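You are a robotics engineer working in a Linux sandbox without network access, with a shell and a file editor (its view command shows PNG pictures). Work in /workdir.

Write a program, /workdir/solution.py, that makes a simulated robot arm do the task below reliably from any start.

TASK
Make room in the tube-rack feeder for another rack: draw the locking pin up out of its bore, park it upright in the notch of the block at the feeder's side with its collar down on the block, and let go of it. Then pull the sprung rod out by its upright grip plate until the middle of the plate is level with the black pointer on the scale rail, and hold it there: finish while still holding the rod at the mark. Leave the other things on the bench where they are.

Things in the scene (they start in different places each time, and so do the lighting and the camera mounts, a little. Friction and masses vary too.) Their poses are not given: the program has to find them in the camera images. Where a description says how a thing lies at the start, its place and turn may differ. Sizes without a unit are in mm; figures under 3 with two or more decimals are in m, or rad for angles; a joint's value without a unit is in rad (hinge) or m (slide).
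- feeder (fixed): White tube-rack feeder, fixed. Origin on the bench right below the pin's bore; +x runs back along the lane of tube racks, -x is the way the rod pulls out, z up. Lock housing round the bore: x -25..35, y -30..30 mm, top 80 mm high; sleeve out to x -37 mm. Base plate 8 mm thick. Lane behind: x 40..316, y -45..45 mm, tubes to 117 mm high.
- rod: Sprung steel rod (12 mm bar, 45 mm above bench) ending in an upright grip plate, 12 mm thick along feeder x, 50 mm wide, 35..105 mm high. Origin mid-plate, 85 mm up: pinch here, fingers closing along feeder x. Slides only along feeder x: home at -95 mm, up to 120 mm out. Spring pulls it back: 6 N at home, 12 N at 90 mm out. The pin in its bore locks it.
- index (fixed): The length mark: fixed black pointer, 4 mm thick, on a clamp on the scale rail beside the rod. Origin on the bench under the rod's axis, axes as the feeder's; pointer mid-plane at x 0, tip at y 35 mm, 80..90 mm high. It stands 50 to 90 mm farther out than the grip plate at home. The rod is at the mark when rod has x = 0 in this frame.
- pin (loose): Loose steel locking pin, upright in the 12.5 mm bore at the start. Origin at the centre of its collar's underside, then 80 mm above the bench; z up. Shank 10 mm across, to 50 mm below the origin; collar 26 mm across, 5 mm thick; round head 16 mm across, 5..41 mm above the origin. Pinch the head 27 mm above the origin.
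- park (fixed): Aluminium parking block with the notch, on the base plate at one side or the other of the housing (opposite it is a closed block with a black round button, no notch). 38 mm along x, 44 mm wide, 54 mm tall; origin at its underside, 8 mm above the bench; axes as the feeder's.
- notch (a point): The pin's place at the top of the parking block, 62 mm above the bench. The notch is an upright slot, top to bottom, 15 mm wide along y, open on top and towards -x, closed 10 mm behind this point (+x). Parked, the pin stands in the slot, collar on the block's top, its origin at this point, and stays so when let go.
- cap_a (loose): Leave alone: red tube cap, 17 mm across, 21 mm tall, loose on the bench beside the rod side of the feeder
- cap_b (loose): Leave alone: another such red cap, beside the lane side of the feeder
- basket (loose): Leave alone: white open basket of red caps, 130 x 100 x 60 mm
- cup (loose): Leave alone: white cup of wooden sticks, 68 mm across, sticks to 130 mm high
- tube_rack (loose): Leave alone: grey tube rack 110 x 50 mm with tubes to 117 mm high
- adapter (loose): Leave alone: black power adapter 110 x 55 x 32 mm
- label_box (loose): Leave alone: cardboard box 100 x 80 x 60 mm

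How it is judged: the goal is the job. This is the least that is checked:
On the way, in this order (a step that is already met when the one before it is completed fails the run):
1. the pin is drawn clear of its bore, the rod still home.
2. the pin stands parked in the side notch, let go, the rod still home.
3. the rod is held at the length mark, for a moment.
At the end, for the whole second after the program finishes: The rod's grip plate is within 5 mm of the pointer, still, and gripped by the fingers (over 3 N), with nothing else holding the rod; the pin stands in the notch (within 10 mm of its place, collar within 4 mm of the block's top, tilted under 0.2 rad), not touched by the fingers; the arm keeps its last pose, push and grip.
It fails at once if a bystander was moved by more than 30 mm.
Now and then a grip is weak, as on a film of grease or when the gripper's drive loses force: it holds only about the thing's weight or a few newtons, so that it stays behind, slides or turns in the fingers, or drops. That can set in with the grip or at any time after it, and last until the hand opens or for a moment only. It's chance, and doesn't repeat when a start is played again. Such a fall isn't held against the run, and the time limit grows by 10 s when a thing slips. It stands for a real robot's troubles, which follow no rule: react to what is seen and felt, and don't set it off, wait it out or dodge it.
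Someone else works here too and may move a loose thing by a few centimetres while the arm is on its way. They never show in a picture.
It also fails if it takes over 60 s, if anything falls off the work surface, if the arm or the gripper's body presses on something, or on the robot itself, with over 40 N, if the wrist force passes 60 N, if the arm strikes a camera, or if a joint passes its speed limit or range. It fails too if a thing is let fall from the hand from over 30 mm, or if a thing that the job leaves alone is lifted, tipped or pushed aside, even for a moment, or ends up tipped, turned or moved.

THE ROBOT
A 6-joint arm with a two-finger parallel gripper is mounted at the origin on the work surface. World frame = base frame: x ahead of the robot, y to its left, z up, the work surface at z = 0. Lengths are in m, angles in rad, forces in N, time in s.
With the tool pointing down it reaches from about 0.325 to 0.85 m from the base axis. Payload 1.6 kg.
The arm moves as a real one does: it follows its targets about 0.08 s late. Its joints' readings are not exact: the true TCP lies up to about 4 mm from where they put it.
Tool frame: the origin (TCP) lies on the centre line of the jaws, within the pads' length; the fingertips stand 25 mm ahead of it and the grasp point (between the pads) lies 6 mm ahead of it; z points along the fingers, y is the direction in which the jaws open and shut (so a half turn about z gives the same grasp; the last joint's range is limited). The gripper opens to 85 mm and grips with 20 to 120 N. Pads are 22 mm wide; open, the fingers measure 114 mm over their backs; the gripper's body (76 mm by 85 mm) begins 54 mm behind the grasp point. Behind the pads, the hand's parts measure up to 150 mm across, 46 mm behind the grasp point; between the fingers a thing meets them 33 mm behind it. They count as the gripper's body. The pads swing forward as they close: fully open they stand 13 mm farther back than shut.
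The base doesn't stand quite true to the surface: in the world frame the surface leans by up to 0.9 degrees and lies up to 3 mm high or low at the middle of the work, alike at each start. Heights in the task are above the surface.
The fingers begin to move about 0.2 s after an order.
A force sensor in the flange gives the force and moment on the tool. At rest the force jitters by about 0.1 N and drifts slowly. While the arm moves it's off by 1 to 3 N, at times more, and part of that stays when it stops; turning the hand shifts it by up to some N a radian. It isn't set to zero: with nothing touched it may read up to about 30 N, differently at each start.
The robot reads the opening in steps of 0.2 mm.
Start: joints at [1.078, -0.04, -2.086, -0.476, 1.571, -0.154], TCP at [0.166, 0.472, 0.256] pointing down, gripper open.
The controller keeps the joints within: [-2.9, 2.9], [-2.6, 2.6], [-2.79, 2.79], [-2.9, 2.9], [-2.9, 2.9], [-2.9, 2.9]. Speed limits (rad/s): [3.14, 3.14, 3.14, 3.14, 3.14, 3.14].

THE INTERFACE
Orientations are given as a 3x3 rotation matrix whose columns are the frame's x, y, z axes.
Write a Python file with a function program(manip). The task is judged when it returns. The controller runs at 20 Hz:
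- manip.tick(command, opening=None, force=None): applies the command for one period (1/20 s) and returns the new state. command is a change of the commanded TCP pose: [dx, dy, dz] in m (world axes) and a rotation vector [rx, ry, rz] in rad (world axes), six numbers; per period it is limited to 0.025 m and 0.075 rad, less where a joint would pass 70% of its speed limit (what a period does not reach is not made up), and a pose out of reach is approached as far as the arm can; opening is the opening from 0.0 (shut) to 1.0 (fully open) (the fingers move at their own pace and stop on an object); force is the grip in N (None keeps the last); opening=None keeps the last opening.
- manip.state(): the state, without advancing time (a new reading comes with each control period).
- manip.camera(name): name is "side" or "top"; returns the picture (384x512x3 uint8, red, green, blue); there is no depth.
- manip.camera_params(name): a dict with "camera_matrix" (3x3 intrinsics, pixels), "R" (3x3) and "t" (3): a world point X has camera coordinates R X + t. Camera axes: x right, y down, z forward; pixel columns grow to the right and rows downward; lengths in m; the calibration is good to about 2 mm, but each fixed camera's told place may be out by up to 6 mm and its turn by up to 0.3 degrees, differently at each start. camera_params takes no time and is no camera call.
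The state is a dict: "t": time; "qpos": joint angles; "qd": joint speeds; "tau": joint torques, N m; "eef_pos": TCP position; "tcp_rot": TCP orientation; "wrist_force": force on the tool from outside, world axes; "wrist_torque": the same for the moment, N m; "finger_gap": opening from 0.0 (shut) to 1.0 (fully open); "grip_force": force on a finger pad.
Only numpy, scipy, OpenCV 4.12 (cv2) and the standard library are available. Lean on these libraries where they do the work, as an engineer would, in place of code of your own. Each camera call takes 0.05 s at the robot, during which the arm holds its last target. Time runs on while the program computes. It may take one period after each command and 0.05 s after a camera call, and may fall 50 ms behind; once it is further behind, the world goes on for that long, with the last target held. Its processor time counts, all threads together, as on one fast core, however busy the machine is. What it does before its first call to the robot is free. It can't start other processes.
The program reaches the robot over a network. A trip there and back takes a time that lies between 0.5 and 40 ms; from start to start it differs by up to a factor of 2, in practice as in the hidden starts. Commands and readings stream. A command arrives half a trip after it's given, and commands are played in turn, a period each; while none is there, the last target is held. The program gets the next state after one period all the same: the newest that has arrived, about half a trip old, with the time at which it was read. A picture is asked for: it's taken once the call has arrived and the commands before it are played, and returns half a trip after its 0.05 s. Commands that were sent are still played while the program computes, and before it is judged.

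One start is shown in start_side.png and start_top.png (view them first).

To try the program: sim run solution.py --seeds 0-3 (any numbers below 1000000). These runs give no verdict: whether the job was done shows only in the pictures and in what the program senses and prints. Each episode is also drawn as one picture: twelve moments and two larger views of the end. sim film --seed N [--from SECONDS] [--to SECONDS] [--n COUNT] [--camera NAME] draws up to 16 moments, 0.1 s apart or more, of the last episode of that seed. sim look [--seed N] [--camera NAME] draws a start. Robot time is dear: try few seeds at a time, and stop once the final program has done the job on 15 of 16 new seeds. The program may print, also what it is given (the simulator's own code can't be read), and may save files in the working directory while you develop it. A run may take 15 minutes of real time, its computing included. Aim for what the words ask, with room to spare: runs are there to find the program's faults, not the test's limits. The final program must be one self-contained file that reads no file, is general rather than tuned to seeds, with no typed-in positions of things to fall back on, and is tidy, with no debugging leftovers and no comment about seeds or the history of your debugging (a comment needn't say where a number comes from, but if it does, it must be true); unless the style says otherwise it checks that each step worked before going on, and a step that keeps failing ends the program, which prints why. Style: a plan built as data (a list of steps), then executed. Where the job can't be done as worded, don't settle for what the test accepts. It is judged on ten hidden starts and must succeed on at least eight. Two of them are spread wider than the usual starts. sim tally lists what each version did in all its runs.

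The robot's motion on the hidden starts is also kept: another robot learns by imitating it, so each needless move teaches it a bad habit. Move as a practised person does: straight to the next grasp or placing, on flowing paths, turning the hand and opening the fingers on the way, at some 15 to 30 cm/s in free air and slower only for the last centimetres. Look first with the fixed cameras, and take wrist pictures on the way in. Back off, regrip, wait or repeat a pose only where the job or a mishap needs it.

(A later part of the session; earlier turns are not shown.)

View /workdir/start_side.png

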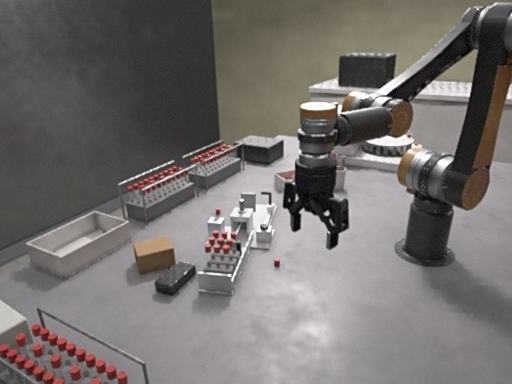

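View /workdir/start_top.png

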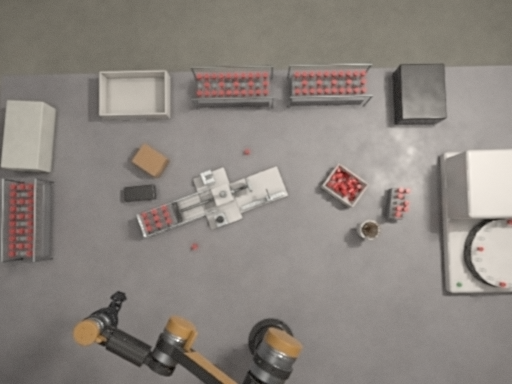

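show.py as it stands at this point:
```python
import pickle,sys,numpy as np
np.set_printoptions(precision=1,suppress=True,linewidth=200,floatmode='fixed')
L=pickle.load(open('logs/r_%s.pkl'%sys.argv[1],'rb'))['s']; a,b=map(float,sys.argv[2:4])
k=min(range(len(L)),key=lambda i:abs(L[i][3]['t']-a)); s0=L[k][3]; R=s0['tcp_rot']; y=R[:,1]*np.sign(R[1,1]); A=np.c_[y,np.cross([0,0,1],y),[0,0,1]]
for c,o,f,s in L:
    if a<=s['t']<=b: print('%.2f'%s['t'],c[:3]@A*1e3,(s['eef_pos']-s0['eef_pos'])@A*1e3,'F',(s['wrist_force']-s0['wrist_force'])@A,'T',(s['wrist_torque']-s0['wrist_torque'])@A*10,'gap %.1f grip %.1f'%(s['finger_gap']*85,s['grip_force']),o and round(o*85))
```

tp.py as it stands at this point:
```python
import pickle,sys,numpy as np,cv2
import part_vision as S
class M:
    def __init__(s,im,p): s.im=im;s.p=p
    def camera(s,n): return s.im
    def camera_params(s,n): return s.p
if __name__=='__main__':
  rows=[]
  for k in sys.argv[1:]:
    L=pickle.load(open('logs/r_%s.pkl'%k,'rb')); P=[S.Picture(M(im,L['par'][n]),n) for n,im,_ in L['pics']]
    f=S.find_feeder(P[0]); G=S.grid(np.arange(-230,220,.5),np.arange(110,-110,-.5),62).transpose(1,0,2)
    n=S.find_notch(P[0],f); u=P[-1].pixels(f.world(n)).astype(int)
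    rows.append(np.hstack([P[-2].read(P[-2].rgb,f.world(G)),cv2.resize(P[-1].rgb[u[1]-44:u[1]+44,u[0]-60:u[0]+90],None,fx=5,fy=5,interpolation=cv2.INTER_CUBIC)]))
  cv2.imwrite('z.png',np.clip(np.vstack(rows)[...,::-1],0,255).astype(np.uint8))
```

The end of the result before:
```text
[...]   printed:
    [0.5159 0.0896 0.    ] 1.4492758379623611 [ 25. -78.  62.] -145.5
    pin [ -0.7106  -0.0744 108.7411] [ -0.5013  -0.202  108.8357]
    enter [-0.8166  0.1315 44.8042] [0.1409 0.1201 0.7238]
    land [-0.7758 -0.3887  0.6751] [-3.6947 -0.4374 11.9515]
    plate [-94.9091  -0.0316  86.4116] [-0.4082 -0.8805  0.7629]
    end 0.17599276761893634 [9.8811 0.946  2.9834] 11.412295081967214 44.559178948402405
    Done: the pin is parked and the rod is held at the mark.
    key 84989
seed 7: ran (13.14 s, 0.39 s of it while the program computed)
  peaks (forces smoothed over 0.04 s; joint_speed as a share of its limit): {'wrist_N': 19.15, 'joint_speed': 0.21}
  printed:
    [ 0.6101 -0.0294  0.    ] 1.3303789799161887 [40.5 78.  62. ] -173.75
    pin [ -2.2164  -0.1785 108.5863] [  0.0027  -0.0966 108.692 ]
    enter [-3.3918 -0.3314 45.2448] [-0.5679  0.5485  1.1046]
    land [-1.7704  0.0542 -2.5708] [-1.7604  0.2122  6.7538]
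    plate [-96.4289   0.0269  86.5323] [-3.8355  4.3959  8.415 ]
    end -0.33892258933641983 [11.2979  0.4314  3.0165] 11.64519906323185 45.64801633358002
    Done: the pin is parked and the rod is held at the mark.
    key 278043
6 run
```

```bash
cd /workdir; python3 show.py 124568 4.0 9.6; echo; python3 show.py 278043 3.6 8.6; python3 tp.py 124568 324189 330146 310327 84989 278043
```

View /workdir/z.png

```text
4.01 [-0.9 -0.1 -7.6] [0.0 0.0 0.0] F [0.0 0.0 0.0] T [0.0 0.0 0.0] gap 41.9 grip 0.0 42
4.06 [-0.9 -0.0 -5.9] [-0.8  0.5 -8.0] F [-0.4 -0.3 -0.9] T [-0.1 -0.1 -0.0] gap 41.9 grip 0.0 42
4.11 [-0.7 -0.1 -4.2] [ -1.7   0.8 -15.3] F [-0.8  1.0 -0.1] T [-0.1 -0.1  0.0] gap 41.9 grip 0.0 42
4.16 [-0.5 -0.2 -2.5] [ -2.7   0.9 -20.8] F [-1.0  2.0 -0.1] T [-0.1 -0.1 -0.1] gap 41.9 grip 0.0 42
4.21 [-0.3 -0.2 -0.9] [ -3.8   0.7 -24.6] F [-0.2  1.4 -0.1] T [-0.1 -0.0 -0.1] gap 41.9 grip 0.0 42
4.26 [ 0.0 -0.1  0.0] [ -5.1   0.3 -26.6] F [-0.7  0.0 -0.3] T [-0.1 -0.1  0.0] gap 41.9 grip 0.0 0.0
4.31 [ 0.3 -0.0  0.0] [ -5.5  -0.1 -27.2] F [-0.8  0.3  0.0] T [-0.1  0.0  0.0] gap 41.9 grip 0.0 0.0
4.36 [0.4 0.1 0.0] [ -5.6  -0.2 -27.3] F [-0.6  0.3  0.2] T [-0.1 -0.1 -0.0] gap 41.9 grip 0.0 0.0
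4.41 [0.4 0.1 0.0] [ -5.6  -0.3 -27.3] F [-0.6  0.2  0.6] T [-0.0 -0.0  0.0] gap 41.9 grip 0.0 0.0
4.46 [0.4 0.1 0.0] [ -5.6  -0.3 -27.3] F [-0.6  0.5  0.5] T [-0.1  0.0  0.0] gap 38.4 grip 0.0 0.0
4.51 [0.4 0.1 0.0] [ -5.3  -0.2 -27.3] F [-0.4  0.7  0.4] T [-0.1 -0.0  0.0] gap 31.2 grip 0.0 0.0
4.56 [0.4 0.1 0.0] [ -4.9  -0.1 -27.3] F [-0.6  0.5  0.5] T [-0.1  0.0  0.0] gap 23.8 grip 0.0 0.0
4.61 [0.0 0.0 0.0] [ -4.4  -0.0 -27.3] F [1.5 1.1 2.3] T [0.7 0.9 0.1] gap 16.3 grip 1.4 0.0
4.66 [0.0 0.0 0.0] [ -4.7  -0.1 -27.2] F [-4.9  0.9  2.4] T [0.7 9.1 0.0] gap 15.1 grip 24.1 0.0
4.71 [0.0 0.0 0.0] [ -4.7  -0.1 -27.2] F [-5.1  1.1  2.8] T [0.8 8.4 0.1] gap 15.1 grip 24.2 0.0
4.76 [-0.1  0.0  0.0] [ -4.7  -0.1 -27.2] F [-5.2  0.8  2.6] T [0.7 8.8 0.1] gap 15.1 grip 24.2 0.0
4.81 [-0.1  0.0  0.0] [ -4.7  -0.1 -27.2] F [-4.3  0.6  1.3] T [-0.2  8.4 -0.0] gap 15.1 grip 24.1 0.0
4.86 [-0.1  0.0  1.0] [ -4.7  -0.1 -27.2] F [-5.1  0.1  1.9] T [-0.2  9.4  0.1] gap 15.1 grip 24.2 0.0
4.91 [-0.1  0.0  2.9] [ -4.6  -0.1 -27.2] F [-4.5  0.1  0.4] T [-0.6  7.7 -0.0] gap 15.8 grip 6.0 0.0
4.96 [-0.1  0.0  4.9] [ -4.5   0.6 -26.6] F [-4.4  0.9 -1.9] T [-0.2  6.6 -0.0] gap 15.8 grip 3.8 0.0
5.01 [-0.1  0.0  6.8] [ -4.3   0.9 -23.6] F [-4.2  0.5 -2.5] T [-0.2  6.2 -0.0] gap 15.8 grip 3.7 0.0
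5.06 [-0.0  0.0  8.6] [ -4.1   0.7 -18.0] F [-3.5  1.0 -1.8] T [-0.1  4.7 -0.0] gap 15.8 grip 3.5 0.0
5.11 [-0.0  0.0  8.9] [ -3.8   0.6 -10.5] F [-2.9  0.1 -1.9] T [-0.1  2.4  0.1] gap 15.8 grip 2.5 0.0
5.16 [0.0 0.0 8.9] [-3.4  0.4 -1.9] F [-1.6  1.1 -0.4] T [-0.1  0.5  0.0] gap 15.8 grip 1.0 0.0
5.21 [0.0 0.0 8.9] [-3.2  0.1  7.2] F [-1.8  0.8 -1.0] T [-0.1  0.7 -0.0] gap 14.9 grip 0.3 0.0
5.26 [0.0 0.0 8.9] [-3.1  0.1 16.2] F [-0.5  0.2 -0.1] T [-0.0 -0.3  0.0] gap 7.0 grip 0.0 0.0
5.31 [0.0 0.0 0.0] [-3.0 -0.1 25.1] F [-0.8  1.6 -0.8] T [ 0.2  0.2 -0.0] gap 0.5 grip 0.0 42
5.36 [0.0 0.0 0.0] [-2.4 -0.9 31.3] F [-0.8  0.7  1.9] T [-0.5 -0.1 -0.1] gap 0.0 grip 0.0 42
5.41 [0.0 0.0 0.0] [-1.6 -0.3 32.4] F [-0.1  1.3  0.6] T [-0.2 -0.2 -0.0] gap 0.0 grip 0.0 42
5.46 [0.0 0.0 0.0] [-1.4  0.2 32.1] F [-0.9  0.9 -0.7] T [-0.0 -0.1  0.0] gap 0.0 grip 0.0 42
5.51 [0.0 0.0 0.0] [-1.8  0.3 31.9] F [-1.2  1.1 -0.1] T [-0.2 -0.1 -0.0] gap 3.5 grip 0.0 42
5.56 [0.0 0.0 0.0] [-1.9  0.3 31.9] F [-0.8  1.1  0.1] T [-0.0 -0.2 -0.1] gap 10.7 grip 0.0 42
5.61 [0.0 0.0 0.0] [-2.1  0.2 32.0] F [-0.9  0.7 -0.2] T [-0.1 -0.1 -0.1] gap 18.2 grip 0.0 42
5.66 [0.0 0.0 0.0] [-2.4  0.2 32.0] F [-0.8  0.7 -0.0] T [-0.1 -0.1 -0.1] gap 25.6 grip 0.0 42
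5.71 [0.0 0.0 0.0] [-2.7  0.1 32.2] F [-1.0  0.3  0.3] T [-0.1 -0.1 -0.0] gap 33.1 grip 0.0 42
5.76 [-0.4 -0.0 -0.9] [-3.0  0.1 32.3] F [-0.8  0.7  0.4] T [-0.1 -0.1 -0.0] gap 40.5 grip 0.0 42
5.81 [-0.3  0.0 -2.6] [-3.3  0.0 32.2] F [-0.8  1.0 -0.3] T [ 0.1 -0.1 -0.0] gap 41.9 grip 0.0 42
5.86 [-0.2  0.0 -4.3] [-3.6 -0.8 32.2] F [-1.5  0.7  1.2] T [-0.2 -0.0 -0.0] gap 41.9 grip 0.0 42
5.91 [-0.0  0.2 -6.0] [-4.0 -1.2 29.8] F [-1.0  0.4  1.4] T [-0.2  0.0 -0.0] gap 41.9 grip 0.0 42
5.96 [ 0.1  0.3 -7.7] [-4.3 -1.1 24.8] F [-0.8  1.5  0.5] T [-0.1 -0.0 -0.0] gap 41.9 grip 0.0 42
6.01 [ 0.1  0.3 -8.4] [-4.4 -0.8 18.2] F [-0.9  1.0  0.5] T [-0.1 -0.0  0.0] gap 41.9 grip 0.0 42
6.06 [ 0.1  0.2 -8.4] [-4.4 -0.4 10.2] F [-1.4  1.0  1.4] T [-0.0 -0.1  0.0] gap 41.9 grip 0.0 42
6.11 [ 0.1  0.1 -7.7] [-4.5  0.0  1.8] F [-0.9  0.8  0.2] T [-0.1 -0.1 -0.0] gap 41.9 grip 0.0 42
6.16 [ 0.2  0.0 -6.0] [-4.5  0.3 -6.4] F [-0.4  0.8 -0.1] T [-0.2 -0.1  0.0] gap 41.9 grip 0.0 42
6.21 [ 0.2 -0.1 -4.3] [ -4.6   0.6 -13.7] F [-0.8  1.0 -0.6] T [-0.1 -0.2 -0.1] gap 41.9 grip 0.0 42
6.26 [ 0.2 -0.1 -2.6] [ -4.9   0.7 -19.3] F [-1.8  0.1 -0.4] T [-0.1 -0.2 -0.0] gap 41.9 grip 0.0 42
6.31 [ 0.3 -0.1 -0.9] [ -5.3   0.5 -23.2] F [-0.6  0.8 -0.8] T [-0.0 -0.2 -0.0] gap 41.9 grip 0.0 42
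6.36 [ 0.4 -0.1  0.0] [ -5.7   0.3 -25.4] F [-2.5  0.9 -0.9] T [-0.3  1.0 -0.0] gap 41.9 grip 0.0 0.0
6.41 [ 0.5 -0.0  0.0] [ -5.2   0.1 -26.2] F [-1.2  0.8 -0.3] T [-0.2 -0.0 -0.1] gap 41.9 grip 0.0 0.0
6.46 [ 0.4 -0.0  0.0] [ -4.5   0.2 -26.5] F [-1.1  1.3  0.2] T [-0.2 -0.1 -0.1] gap 41.9 grip 0.0 0.0
6.51 [ 0.2 -0.0  0.0] [ -3.9   0.4 -26.7] F [-1.3  1.2  0.2] T [-0.1 -0.2 -0.1] gap 41.9 grip 0.0 0.0
6.56 [ 0.0 -0.1  0.0] [ -3.3   0.5 -26.8] F [-1.2  0.7 -0.2] T [-0.1 -0.1 -0.1] gap 38.4 grip 0.0 0.0
6.61 [-0.1 -0.1  0.0] [ -2.8   0.6 -26.9] F [-1.2  0.9 -0.6] T [-0.1 -0.2 -0.1] gap 31.2 grip 0.0 0.0
6.66 [-0.3 -0.1  0.0] [ -2.4   0.8 -27.0] F [-1.3  1.0  0.1] T [-0.2 -0.2 -0.0] gap 23.8 grip 0.0 0.0
6.71 [0.0 0.0 0.0] [ -3.7   0.2 -26.7] F [-9.1  0.6  6.3] T [ 1.4 16.1 -0.1] gap 16.3 grip 4.1 0.0
6.76 [0.0 0.0 0.0] [ -4.2   0.1 -26.8] F [-9.2  2.0  5.2] T [ 3.4 16.6  0.0] gap 15.1 grip 24.7 0.0
6.81 [0.0 0.0 0.0] [ -4.2   0.1 -26.7] F [-9.5  2.0  5.2] T [ 3.3 17.2  0.1] gap 15.1 grip 24.6 0.0
6.86 [-0.2  0.0  0.0] [ -4.2   0.1 -26.7] F [-9.1  2.4  5.3] T [ 3.3 17.2 -0.0] gap 15.1 grip 24.6 0.0
6.91 [-0.2  0.0  0.0] [ -4.2   0.2 -26.8] F [-8.5  2.4  5.1] T [ 3.6 15.8  0.0] gap 15.1 grip 24.6 0.0
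6.96 [-0.2  0.0  0.0] [ -4.3   0.1 -26.8] F [-7.1  2.3  5.0] T [ 3.6 13.6 -0.0] gap 15.1 grip 24.5 0.0
7.01 [-0.2  0.0  0.0] [ -4.4   0.1 -26.7] F [-6.5  2.3  4.9] T [ 3.6 11.8 -0.0] gap 15.1 grip 24.4 0.0
7.06 [-0.1  0.0  0.0] [ -4.4   0.1 -26.7] F [-5.8  2.3  4.7] T [ 3.6 10.6 -0.0] gap 15.1 grip 24.3 0.0
7.11 [-0.1  0.0  0.0] [ -4.4   0.1 -26.8] F [-5.9  2.5  4.8] T [ 3.7 10.2 -0.1] gap 15.1 grip 24.3 0.0
7.16 [-0.1  0.0  0.0] [ -4.4   0.1 -26.8] F [-5.8  3.0  4.5] T [3.8 9.8 0.0] gap 15.1 grip 24.3 0.0
7.21 [-0.1  0.0  0.0] [ -4.4   0.1 -26.8] F [-5.5  2.7  4.7] T [3.8 9.4 0.0] gap 15.1 grip 24.3 0.0
7.26 [-0.1  0.0  0.0] [ -4.5   0.1 -26.8] F [-5.4  2.8  4.3] T [ 3.8  8.9 -0.0] gap 15.1 grip 24.3 0.0
7.31 [-0.1  0.0  0.0] [ -4.4   0.1 -26.8] F [-5.1  2.8  4.8] T [ 3.9  9.1 -0.0] gap 15.1 grip 24.2 0.0
7.36 [-0.1  0.0  1.0] [ -4.5   0.0 -26.8] F [-5.1  3.1  4.4] T [ 4.0  8.7 -0.1] gap 15.1 grip 24.2 0.0
7.41 [-0.1  0.0  2.9] [ -4.5   0.2 -26.7] F [-4.8  0.1  1.9] T [-1.8  8.3 -0.1] gap 15.1 grip 24.0 0.0
7.46 [-0.0  0.0  4.9] [ -4.6   1.1 -26.2] F [-5.1 -2.0 -2.6] T [-6.3  9.1 -0.0] gap 15.1 grip 23.7 0.0
7.51 [-0.1 -0.0  6.8] [ -4.7   1.3 -23.0] F [-4.9 -3.3 -3.1] T [-7.5  8.3 -0.1] gap 15.1 grip 23.7 0.0
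7.56 [-0.0 -0.1  8.6] [ -4.6   1.3 -17.5] F [-4.4 -2.1 -1.8] T [-5.7  7.4 -0.1] gap 15.1 grip 23.7 0.0
7.61 [-0.0 -0.1  8.9] [ -4.5   1.2 -10.3] F [-4.0 -1.7 -0.8] T [-4.3  6.6  0.0] gap 15.1 grip 23.8 0.0
7.66 [-0.0 -0.0  8.9] [-4.4  1.1 -1.9] F [-3.2 -1.5 -1.5] T [-2.9  5.4  0.0] gap 15.1 grip 23.8 0.0
7.71 [ 0.0 -0.0  8.9] [-4.4  1.0  7.0] F [-3.3  0.4 -1.9] T [-1.4  5.0  0.0] gap 15.1 grip 23.8 0.0
7.76 [0.0 0.0 8.9] [-4.3  1.0 15.8] F [-3.3  1.8 -1.6] T [-0.8  4.4 -0.1] gap 15.1 grip 23.8 0.0
7.81 [ 0.0 -0.0  8.9] [-3.8  1.0 24.8] F [-1.7  1.5 -0.7] T [-0.2 -0.3 -0.0] gap 15.1 grip 23.6 0.0
7.86 [ 0.2 -1.6  8.2] [-3.4  0.9 33.7] F [-2.0  2.1 -0.5] T [ 0.3 -0.1  0.0] gap 15.1 grip 23.6 0.0
7.91 [ 1.4 -3.2  5.6] [-3.0  0.1 42.3] F [-2.0  2.2 -0.3] T [ 0.5 -0.0 -0.1] gap 15.1 grip 23.6 0.0
7.96 [ 2.2 -5.1  3.4] [-1.9 -2.3 49.8] F [-1.0  2.3  0.6] T [ 0.6 -0.2 -0.1] gap 15.1 grip 23.6 0.0
8.01 [ 3.2 -7.3  1.2] [-0.5 -6.2 55.2] F [-1.1  2.4  0.2] T [1.2 0.0 0.0] gap 15.1 grip 23.6 0.0
8.06 [ 3.7 -8.5 -0.7] [  1.9 -12.2  59.0] F [-1.2  2.2  1.4] T [ 0.4  0.2 -0.1] gap 15.1 grip 23.6 0.0
8.11 [  4.4 -10.1  -1.0] [  5.1 -19.7  60.1] F [-1.0  0.7  1.4] T [ 0.4  0.1 -0.1] gap 15.1 grip 23.6 0.0
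8.16 [  5.1 -11.6  -1.2] [  9.0 -28.4  59.6] F [-1.5  1.6 -0.0] T [ 0.4  0.0 -0.1] gap 15.1 grip 23.6 0.0
8.21 [  4.6 -10.4  -1.1] [ 13.5 -38.7  58.4] F [-1.3  1.6 -0.9] T [-0.1 -0.1 -0.1] gap 15.1 grip 23.6 0.0
8.26 [ 3.7 -8.3 -2.3] [ 18.0 -49.4  57.2] F [-0.6  0.4 -1.2] T [-0.6 -0.3 -0.0] gap 15.1 grip 23.6 0.0
8.31 [ 2.6 -5.9 -4.3] [ 22.2 -59.0  55.7] F [-0.2  0.3 -0.8] T [-0.9 -0.4 -0.0] gap 15.1 grip 23.6 0.0
8.36 [ 1.7 -3.8 -6.3] [ 26.0 -66.4  52.6] F [-0.9  0.6  0.3] T [-0.8 -0.2 -0.2] gap 15.1 grip 23.6 0.0
8.41 [ 0.8 -1.8 -8.8] [ 28.8 -71.6  47.5] F [-0.5 -0.7  0.5] T [-0.8 -0.3 -0.1] gap 15.1 grip 23.6 0.0
8.46 [ 0.0 -0.1 -9.0] [ 30.4 -74.9  40.6] F [-0.6 -1.5  0.1] T [-0.8 -0.3  0.1] gap 15.1 grip 23.6 0.0
8.51 [-0.7 -0.2 -7.5] [ 31.1 -76.8  32.6] F [-0.8  0.3 -0.5] T [-0.7 -0.3 -0.1] gap 15.1 grip 23.6 0.0
8.56 [-0.7 -0.2 -5.6] [ 31.1 -77.5  24.6] F [-0.8  0.3 -1.3] T [-0.4 -0.1 -0.1] gap 15.1 grip 23.6 0.0
8.61 [-0.7 -0.0 -3.6] [ 30.8 -77.5  17.5] F [-1.1  0.2 -1.8] T [-0.2  0.0  0.0] gap 15.1 grip 23.6 0.0
8.66 [-0.6 -0.0 -1.8] [ 30.3 -77.4  12.3] F [-0.4  0.4 -1.5] T [-0.1 -0.1 -0.0] gap 15.1 grip 23.6 0.0
8.71 [-0.5 -0.1 -1.2] [ 29.7 -77.5   9.1] F [-0.8  0.7 -1.8] T [-0.1 -0.2 -0.1] gap 15.1 grip 23.6 0.0
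8.76 [-0.3 -0.0 -1.2] [ 28.8 -77.8   7.4] F [-0.8  0.6 -1.1] T [-0.2 -0.1 -0.0] gap 15.1 grip 23.6 0.0
8.81 [-0.1  0.0 -1.2] [ 28.0 -78.1   6.2] F [-1.5 -0.1 -0.0] T [-0.2  0.0  0.0] gap 15.1 grip 23.6 0.0
8.86 [ 0.1  0.1 -1.2] [ 27.1 -78.2   5.0] F [-0.8  0.8 -0.1] T [-0.1 -0.0  0.0] gap 15.1 grip 23.6 0.0
8.91 [ 0.3  0.2 -1.4] [ 26.4 -78.3   3.6] F [-0.7  0.7 -0.4] T [-0.1 -0.1  0.0] gap 15.1 grip 23.6 0.0
8.96 [ 0.5  0.2 -2.6] [ 25.5 -78.4   2.2] F [-0.8  1.3 -0.5] T [-0.1 -0.1 -0.0] gap 15.1 grip 23.6 0.0
9.01 [ 0.7  0.2 -4.5] [ 25.4 -78.4   0.3] F [-1.0  1.5  0.5] T [-0.1 -0.0 -0.0] gap 15.1 grip 23.6 0.0
9.06 [-0.0  0.0 -4.9] [ 25.5 -78.4  -2.9] F [-1.2  0.5  0.9] T [-0.2  0.0  0.0] gap 15.1 grip 23.6 0.0
9.11 [-0.0  0.0 -4.9] [ 25.8 -78.2  -7.5] F [-1.1  1.1 -0.2] T [-0.2 -0.0 -0.0] gap 15.1 grip 23.6 0.0
9.16 [-0.0  0.0 -4.9] [ 26.0 -77.9 -12.8] F [-1.6  0.2 -1.0] T [-0.1 -0.0  0.0] gap 15.1 grip 23.6 0.0
9.21 [-0.0  0.0 -4.9] [ 26.2 -77.7 -17.9] F [-0.8  0.3 -1.3] T [-0.1 -0.2 -0.0] gap 15.1 grip 23.6 0.0
9.26 [-0.0  0.0 -4.9] [ 26.4 -77.6 -23.0] F [-0.5  0.5 -1.0] T [-0.2 -0.1 -0.0] gap 15.1 grip 23.6 0.0
9.31 [-0.0  0.0 -4.9] [ 26.5 -77.6 -27.9] F [-0.7  0.5 -0.2] T [-0.1 -0.1 -0.0] gap 15.1 grip 23.6 0.0
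9.36 [-0.0  0.0 -4.3] [ 26.7 -77.5 -32.9] F [-0.5  0.4  0.4] T [-0.2  0.0 -0.0] gap 15.1 grip 23.6 0.0
9.41 [-0.0  0.0 -2.4] [ 26.8 -77.4 -37.6] F [-0.5  0.8 -0.4] T [-0.2 -0.2 -0.0] gap 15.1 grip 23.6 0.0
9.46 [-0.0  0.0 -1.3] [ 26.9 -77.2 -41.3] F [-0.6  0.4 -0.2] T [-0.0 -0.1  0.0] gap 15.1 grip 23.6 0.0
9.51 [-0.0  0.0 -1.2] [ 26.8 -77.2 -43.4] F [-1.6  0.7 -0.8] T [-0.1 -0.1 -0.0] gap 15.1 grip 23.6 0.0
9.56 [-0.0  0.0 -1.2] [ 26.9 -77.9 -44.0] F [-1.4  0.6  5.1] T [ 0.3 -0.1 -0.0] gap 15.1 grip 23.9 0.0

3.74 [ 0.0 -0.2 -0.9] [ 0.5 -0.2 -0.4] F [-0.4  0.3 -0.1] T [0.1 0.1 0.0] gap 41.9 grip 0.0 42
3.79 [-0.1 -0.3 -2.5] [ 0.8 -0.4 -0.9] F [-0.9  0.0  0.1] T [ 0.0  0.2 -0.0] gap 41.9 grip 0.0 42
3.84 [-0.2 -0.5 -4.1] [ 1.0 -0.9 -2.4] F [-0.7 -0.3  0.8] T [ 0.0  0.1 -0.0] gap 41.9 grip 0.0 42
3.89 [-0.4 -0.5 -5.8] [ 1.3 -1.2 -5.7] F [-0.4 -0.3  1.9] T [-0.1 -0.1 -0.1] gap 41.9 grip 0.0 42
3.94 [-0.4 -0.3 -7.5] [  1.6  -1.5 -10.8] F [-1.0 -0.9  1.3] T [-0.1  0.0 -0.0] gap 41.9 grip 0.0 42
3.99 [-0.5  0.0 -8.2] [  1.9  -1.7 -17.4] F [-0.2 -2.0  0.4] T [-0.1 -0.0 -0.1] gap 41.9 grip 0.0 42
4.04 [-0.5  0.0 -7.5] [  2.2  -1.5 -25.3] F [ 0.6 -1.4 -0.8] T [-0.2 -0.0 -0.1] gap 41.9 grip 0.0 42
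4.09 [-0.6 -0.2 -5.8] [  2.4  -1.2 -33.3] F [-0.5 -0.2 -1.3] T [-0.1 -0.1 -0.0] gap 41.9 grip 0.0 42
4.14 [-0.7 -0.3 -4.1] [  2.1  -1.0 -40.2] F [-1.4  0.1 -0.5] T [ 0.1  0.0 -0.0] gap 41.9 grip 0.0 42
4.19 [-0.6 -0.3 -2.5] [  1.4  -1.0 -45.4] F [-1.1 -0.6 -0.7] T [-0.1  0.1 -0.1] gap 41.9 grip 0.0 42
4.24 [-0.4 -0.3 -0.9] [  0.5  -1.4 -48.8] F [-1.0 -0.5 -0.8] T [-0.0  0.1 -0.1] gap 41.9 grip 0.0 42
4.29 [-0.2 -0.2  0.0] [ -0.5  -1.9 -50.4] F [-0.2 -0.7 -0.1] T [-0.2 -0.0 -0.0] gap 41.9 grip 0.0 0.0
4.34 [ 0.0 -0.1  0.0] [ -1.7  -2.3 -50.9] F [-0.4 -0.3 -0.4] T [-0.1 -0.0  0.0] gap 41.9 grip 0.0 0.0
4.39 [0.3 0.0 0.0] [ -2.9  -2.6 -51.0] F [-0.3 -0.5 -0.2] T [-0.1 -0.0 -0.0] gap 41.9 grip 0.0 0.0
4.44 [0.6 0.1 0.0] [ -3.7  -2.7 -51.0] F [-0.3 -1.0 -0.4] T [-0.1 -0.1 -0.1] gap 41.9 grip 0.0 0.0
4.49 [0.8 0.1 0.0] [ -3.6  -2.6 -51.0] F [ 0.1 -1.1 -0.3] T [-0.1 -0.1 -0.1] gap 37.3 grip 0.0 0.0
4.54 [0.8 0.1 0.0] [ -3.3  -2.6 -51.1] F [-0.7 -0.4  0.2] T [-0.2  0.1 -0.0] gap 30.0 grip 0.0 0.0
4.59 [0.7 0.1 0.0] [ -2.6  -2.4 -51.1] F [-0.2 -0.4 -0.2] T [-0.1  0.0 -0.0] gap 22.6 grip 0.0 0.0
4.64 [0.0 0.0 0.0] [ -1.6  -2.3 -51.2] F [0.6 1.0 3.3] T [1.4 0.4 0.0] gap 15.1 grip 18.4 0.0
4.69 [0.0 0.0 0.0] [ -0.5  -2.3 -51.1] F [-0.4 -0.6  0.1] T [ 0.0 -0.1 -0.1] gap 15.1 grip 23.9 0.0
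4.74 [0.0 0.0 0.0] [ -0.4  -2.3 -51.1] F [-0.5 -0.4 -1.0] T [-0.1  0.2 -0.1] gap 15.1 grip 23.9 0.0
4.79 [0.0 0.0 0.0] [ -0.3  -2.3 -51.0] F [-0.9 -0.3 -0.4] T [-0.1  0.3 -0.0] gap 15.1 grip 23.8 0.0
4.84 [-0.0  0.0  1.0] [ -0.6  -2.5 -50.9] F [-1.3 -0.5 -0.5] T [-0.3  0.7 -0.0] gap 15.1 grip 23.8 0.0
4.89 [-0.0  0.0  2.9] [ -0.4  -2.5 -50.9] F [-0.7 -0.6 -0.5] T [-0.1  0.6 -0.1] gap 15.1 grip 23.9 0.0
4.94 [-0.0  0.0  4.9] [ -0.4  -2.0 -50.0] F [-1.8 -0.9 -2.3] T [-1.7  2.8 -0.1] gap 15.1 grip 23.8 0.0
4.99 [-0.0  0.0  6.9] [ -0.4  -1.9 -46.4] F [-1.7 -1.3 -1.7] T [-2.0  3.5 -0.1] gap 15.1 grip 23.8 0.0
5.04 [-0.0  0.0  8.6] [ -0.3  -2.1 -40.4] F [-0.8 -1.3 -2.1] T [-1.2  2.0 -0.0] gap 15.1 grip 23.8 0.0
5.09 [-0.0  0.0  8.9] [ -0.3  -2.2 -32.6] F [-1.0  0.0 -1.8] T [0.1 3.1 0.0] gap 15.1 grip 23.8 0.0
5.14 [-0.0  0.0  8.9] [ -0.3  -2.4 -23.9] F [-2.5 -0.1 -1.7] T [ 1.3  4.0 -0.0] gap 15.1 grip 23.8 0.0
5.19 [-0.0  0.0  8.9] [ -0.4  -2.4 -15.0] F [-2.9  0.1 -1.6] T [ 2.2  4.2 -0.0] gap 15.1 grip 23.8 0.0
5.24 [-0.0  0.0  8.9] [-0.3 -2.5 -6.0] F [-1.8 -0.1 -1.6] T [ 1.8  4.0 -0.1] gap 15.1 grip 23.8 0.0
5.29 [0.0 0.1 8.9] [-0.1 -2.7  3.2] F [-1.2 -0.2 -1.7] T [ 0.0 -0.0 -0.1] gap 15.1 grip 23.9 0.0
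5.34 [0.7 1.6 8.1] [ 0.1 -2.7 12.3] F [-1.6 -1.7 -1.6] T [-0.4  0.2 -0.1] gap 15.1 grip 23.9 0.0
5.39 [1.7 3.3 5.5] [ 0.5 -1.9 21.0] F [-1.1 -2.0 -0.8] T [-0.6  0.3 -0.1] gap 15.1 grip 23.9 0.0
5.44 [2.6 5.1 3.3] [ 1.6  0.2 28.1] F [-1.0 -0.4 -1.3] T [ 0.3  0.6 -0.1] gap 15.1 grip 23.9 0.0
5.49 [3.7 7.3 1.0] [ 3.7  3.3 33.9] F [-0.8 -1.5  0.2] T [-0.8  0.5 -0.0] gap 15.1 grip 23.9 0.0
5.54 [ 4.2  8.3 -0.8] [ 6.8  9.1 36.7] F [-0.7 -1.4  0.3] T [-0.8  0.4 -0.0] gap 15.1 grip 23.9 0.0
5.59 [ 5.1 10.0 -1.0] [10.7 17.2 36.6] F [-0.5 -1.9 -2.1] T [-0.6  0.4 -0.1] gap 15.1 grip 23.9 0.0
5.64 [ 5.8 11.4 -1.2] [15.4 26.6 35.5] F [-0.8 -2.0 -1.4] T [-0.7  0.3 -0.1] gap 15.1 grip 23.8 0.0
5.69 [ 5.2 10.3 -1.1] [20.8 37.2 34.2] F [-0.8 -1.4 -1.7] T [-0.0  0.0 -0.1] gap 15.1 grip 23.8 0.0
5.74 [ 4.3  8.4 -2.1] [26.4 47.8 33.1] F [-1.0  0.1 -0.7] T [ 0.3  0.2 -0.1] gap 15.1 grip 23.8 0.0
5.79 [ 3.0  6.0 -4.1] [32.5 57.3 31.5] F [-0.3  1.0 -0.2] T [ 0.8  0.2 -0.0] gap 15.1 grip 23.8 0.0
5.84 [ 2.0  3.9 -6.1] [37.1 64.5 28.7] F [-0.7  0.7  0.8] T [ 0.8 -0.5 -0.1] gap 15.1 grip 23.8 0.0
5.89 [ 1.0  2.0 -8.5] [39.7 69.5 24.0] F [-0.0  0.6 -0.4] T [ 0.8 -0.1 -0.1] gap 15.4 grip 16.8 0.0
5.94 [ 0.1  0.2 -9.2] [41.3 72.4 17.8] F [-0.7  0.8 -0.6] T [ 0.6 -0.2 -0.1] gap 15.4 grip 15.2 0.0
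5.99 [-0.8  0.0 -7.7] [41.9 73.8  9.5] F [-0.4 -0.3 -0.4] T [ 0.2 -0.4 -0.0] gap 15.4 grip 15.1 0.0
6.04 [-0.7  0.4 -5.8] [41.7 74.5  1.0] F [ 0.2 -0.9 -1.3] T [-0.2 -0.0 -0.1] gap 15.4 grip 15.1 0.0
6.09 [-0.7  0.3 -3.8] [41.3 75.1 -6.0] F [-0.8 -0.6 -1.8] T [-0.1  0.0 -0.0] gap 15.4 grip 15.0 0.0
6.14 [-0.5  0.1 -1.9] [ 40.7  75.6 -11.1] F [-0.5  0.3 -1.6] T [-0.0 -0.0  0.0] gap 15.4 grip 15.0 0.0
6.19 [-0.4  0.0 -1.2] [ 39.8  75.7 -14.2] F [-0.2 -0.2 -1.3] T [ 0.1 -0.0 -0.0] gap 15.4 grip 15.0 0.0
6.24 [-0.2 -0.0 -1.2] [ 38.8  75.6 -16.1] F [-0.3 -0.2 -0.6] T [ 0.0  0.1 -0.0] gap 15.4 grip 15.0 0.0
6.29 [ 0.1 -0.0 -1.2] [ 37.7  75.4 -17.4] F [-0.4  0.4  0.1] T [ 0.0  0.0 -0.0] gap 15.4 grip 15.0 0.0
6.34 [ 0.3  0.0 -1.2] [ 36.5  75.3 -18.9] F [-0.7 -0.4 -0.3] T [-0.1  0.7 -0.0] gap 15.4 grip 15.0 0.0
6.39 [ 0.7  0.1 -1.3] [ 36.4  75.4 -20.4] F [-0.1 -0.3 -0.3] T [-0.0 -0.0 -0.0] gap 15.4 grip 15.0 0.0
6.44 [ 0.7  0.1 -2.5] [ 36.5  75.4 -21.9] F [-0.2 -0.5 -0.0] T [-0.1  0.1 -0.1] gap 15.4 grip 15.0 0.0
6.49 [ 0.7  0.1 -4.4] [ 36.8  75.3 -23.9] F [ 0.1 -0.3  0.7] T [-0.1  0.0 -0.0] gap 15.4 grip 15.0 0.0
6.54 [ 0.0  0.0 -5.0] [ 37.3  75.3 -27.3] F [-0.1 -0.8 -0.5] T [-0.2  0.0 -0.1] gap 15.4 grip 15.0 0.0
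6.59 [ 0.0  0.0 -5.0] [ 37.8  75.6 -32.1] F [-0.4 -1.0 -0.1] T [-0.3 -0.1 -0.1] gap 15.4 grip 15.0 0.0
6.64 [ 0.0  0.0 -5.0] [ 38.2  75.9 -37.3] F [-0.2 -1.8  0.2] T [-0.2 -0.1 -0.1] gap 15.4 grip 15.0 0.0
6.69 [ 0.0  0.0 -5.0] [ 38.4  76.1 -42.4] F [-0.1 -0.5 -1.1] T [-0.1 -0.1 -0.0] gap 15.4 grip 15.0 0.0
6.74 [ 0.0  0.0 -5.0] [ 38.5  76.1 -47.4] F [-1.5  0.0 -0.6] T [ 0.0  0.0 -0.0] gap 15.4 grip 15.0 0.0
6.79 [ 0.0  0.0 -5.0] [ 38.5  76.1 -52.4] F [-1.2 -0.4 -0.3] T [-0.1  0.1 -0.1] gap 15.4 grip 15.0 0.0
6.84 [ 0.0  0.0 -4.3] [ 38.5  76.2 -57.3] F [-0.6 -0.9 -0.9] T [-0.2 -0.1  0.0] gap 15.4 grip 15.0 0.0
6.89 [ 0.0  0.0 -2.4] [ 38.4  76.3 -62.0] F [-0.3 -0.9 -1.5] T [-0.1 -0.1 -0.1] gap 15.4 grip 15.0 0.0
6.94 [ 0.0  0.0 -1.3] [ 38.1  76.4 -65.5] F [-1.4 -0.4 -0.8] T [-0.0  0.0 -0.0] gap 15.4 grip 15.0 0.0
6.99 [ 0.0  0.0 -1.2] [ 37.8  76.2 -67.5] F [-1.8 -0.7 -0.7] T [-0.3  0.6 -0.1] gap 15.4 grip 15.0 0.0
7.04 [ 0.0  0.0 -1.2] [ 38.2  76.1 -68.7] F [-0.1 -0.3 -0.5] T [-0.1 -0.1 -0.1] gap 15.4 grip 15.0 0.0
7.09 [ 0.0  0.0 -1.2] [ 38.4  76.1 -69.8] F [-0.4 -0.6 -0.8] T [-0.1 -0.0 -0.1] gap 15.4 grip 15.0 0.0
7.14 [ 0.0  0.0 -1.2] [ 38.4  75.8 -70.7] F [-0.6 -0.5  2.1] T [ 0.4  0.5 -0.1] gap 15.4 grip 15.2 0.0
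7.19 [ 0.0  0.0 -1.2] [ 38.4  75.7 -71.7] F [-0.5  0.8  6.4] T [ 1.6  0.1 -0.1] gap 15.4 grip 18.7 0.0
7.24 [-0.0  0.0  0.1] [ 38.5  74.8 -71.7] F [-1.2  1.1 13.8] T [4.0 1.6 0.0] gap 15.1 grip 28.9 42
7.29 [-0.0  0.0  0.1] [ 38.6  74.6 -71.7] F [-1.0  2.0 14.1] T [5.4 1.9 0.0] gap 15.1 grip 28.7 42
7.34 [-0.0  0.0  0.1] [ 38.6  74.5 -71.7] F [-1.4  1.8 13.0] T [ 4.5  2.2 -0.0] gap 15.1 grip 28.5 42
7.39 [-0.0  0.0  0.1] [ 38.6  74.5 -71.7] F [-1.3  1.4 12.8] T [ 4.3  2.1 -0.0] gap 15.1 grip 28.4 42
7.44 [-0.0  0.0  0.1] [ 39.6  74.8 -71.8] F [ 0.9 -1.3  5.6] T [-0.6 -1.4 -0.1] gap 19.8 grip 3.7 42
7.49 [-0.0  0.0  0.0] [ 40.5  75.3 -72.1] F [ 0.4 -1.0  1.9] T [-0.3 -0.6 -0.1] gap 27.2 grip 2.7 42
7.54 [-0.0  0.0  0.0] [ 40.6  76.0 -72.7] F [-0.8 -0.5  0.5] T [ 0.0  0.0 -0.1] gap 34.7 grip 0.1 42
7.59 [-0.4 -0.1  1.0] [ 40.3  76.3 -73.1] F [-0.6 -0.6  0.3] T [ 0.1  0.1 -0.1] gap 41.2 grip 0.0 42
7.64 [-0.3 -0.2  2.9] [ 39.8  76.7 -73.5] F [ 0.2 -1.6 -0.6] T [-0.3 -0.1 -0.1] gap 41.9 grip 0.0 42
7.69 [-0.2 -0.3  4.8] [ 39.1  77.4 -72.8] F [ 0.7 -0.6 -1.2] T [-0.2 -0.1 -0.0] gap 41.9 grip 0.0 42
7.74 [-0.0 -0.4  6.7] [ 38.1  77.8 -69.9] F [-0.3 -0.8 -2.5] T [ 0.0  0.0 -0.0] gap 41.9 grip 0.0 42
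7.79 [ 0.3 -0.6  8.6] [ 37.4  77.5 -64.4] F [-0.3 -0.9 -1.4] T [-0.0  0.1 -0.1] gap 41.9 grip 0.0 42
7.84 [ 0.4 -0.5 10.5] [ 37.5  76.9 -56.9] F [-0.9 -1.2 -2.1] T [-0.1  0.1 -0.1] gap 41.9 grip 0.0 42
7.89 [ 0.2 -0.5 10.6] [ 37.6  76.2 -47.4] F [-0.1 -0.4 -0.7] T [ 0.0  0.1 -0.1] gap 41.9 grip 0.0 42
7.94 [-2.0 -1.3  8.4] [ 37.7  75.3 -36.9] F [-0.3 -0.6 -0.0] T [-0.1  0.0 -0.1] gap 41.9 grip 0.0 42
7.99 [-3.7 -2.1  5.9] [ 37.9  74.2 -27.2] F [-1.4 -0.2  1.8] T [-0.0  0.2 -0.1] gap 41.9 grip 0.0 42
8.04 [-5.5 -3.2  3.9] [ 36.5  72.5 -19.6] F [-0.2 -0.6  0.7] T [ 0.1  0.1 -0.1] gap 41.9 grip 0.0 42
8.09 [-7.8 -4.5  1.8] [ 32.1  69.8 -14.5] F [0.6 0.6 0.3] T [ 0.4 -0.6  0.0] gap 41.9 grip 0.0 42
8.14 [-9.6 -5.5  0.1] [ 25.6  66.0 -11.5] F [1.2 0.1 0.5] T [ 0.2 -0.7 -0.1] gap 41.9 grip 0.0 42
8.19 [-11.2  -6.5   0.0] [16.9 60.9 -9.5] F [0.8 0.7 0.2] T [ 0.3 -0.4 -0.0] gap 41.9 grip 0.0 42
8.24 [-11.8  -6.8   0.0] [ 6.6 54.9 -8.8] F [-0.3 -0.6 -0.2] T [ 0.1 -0.4  0.0] gap 41.9 grip 0.0 42
8.29 [-11.8  -6.8   0.0] [-4.9 48.3 -8.7] F [-1.2 -1.1 -0.7] T [ 0.1  0.0 -0.1] gap 41.9 grip 0.0 42
8.34 [-11.8  -6.8   0.0] [-16.7  41.5  -8.7] F [-0.1 -1.3 -1.3] T [-0.1 -0.1  0.1] gap 41.9 grip 0.0 42
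8.39 [-11.8  -6.8   0.0] [-28.6  34.7  -8.7] F [ 0.3  0.8 -1.5] T [ 0.2 -0.0  0.1] gap 41.9 grip 0.0 42
8.44 [-11.8  -6.8   0.0] [-40.5  27.8  -8.7] F [ 0.9 -0.4 -0.1] T [-0.0  0.0 -0.0] gap 41.9 grip 0.0 42
8.49 [-10.6  -6.1   0.0] [-52.4  20.9  -8.7] F [ 0.4 -0.4 -0.4] T [-0.1  0.0 -0.1] gap 41.9 grip 0.0 42
8.54 [-8.9 -5.1 -0.5] [-64.3  14.5  -8.7] F [ 0.4  0.6 -0.3] T [-0.2 -0.0  0.0] gap 41.9 grip 0.0 42
8.59 [-6.9 -4.0 -2.6] [-75.5   8.7  -9.0] F [-0.7 -1.0  1.2] T [-0.3  1.1 -0.0] gap 41.9 grip 0.0 42
```

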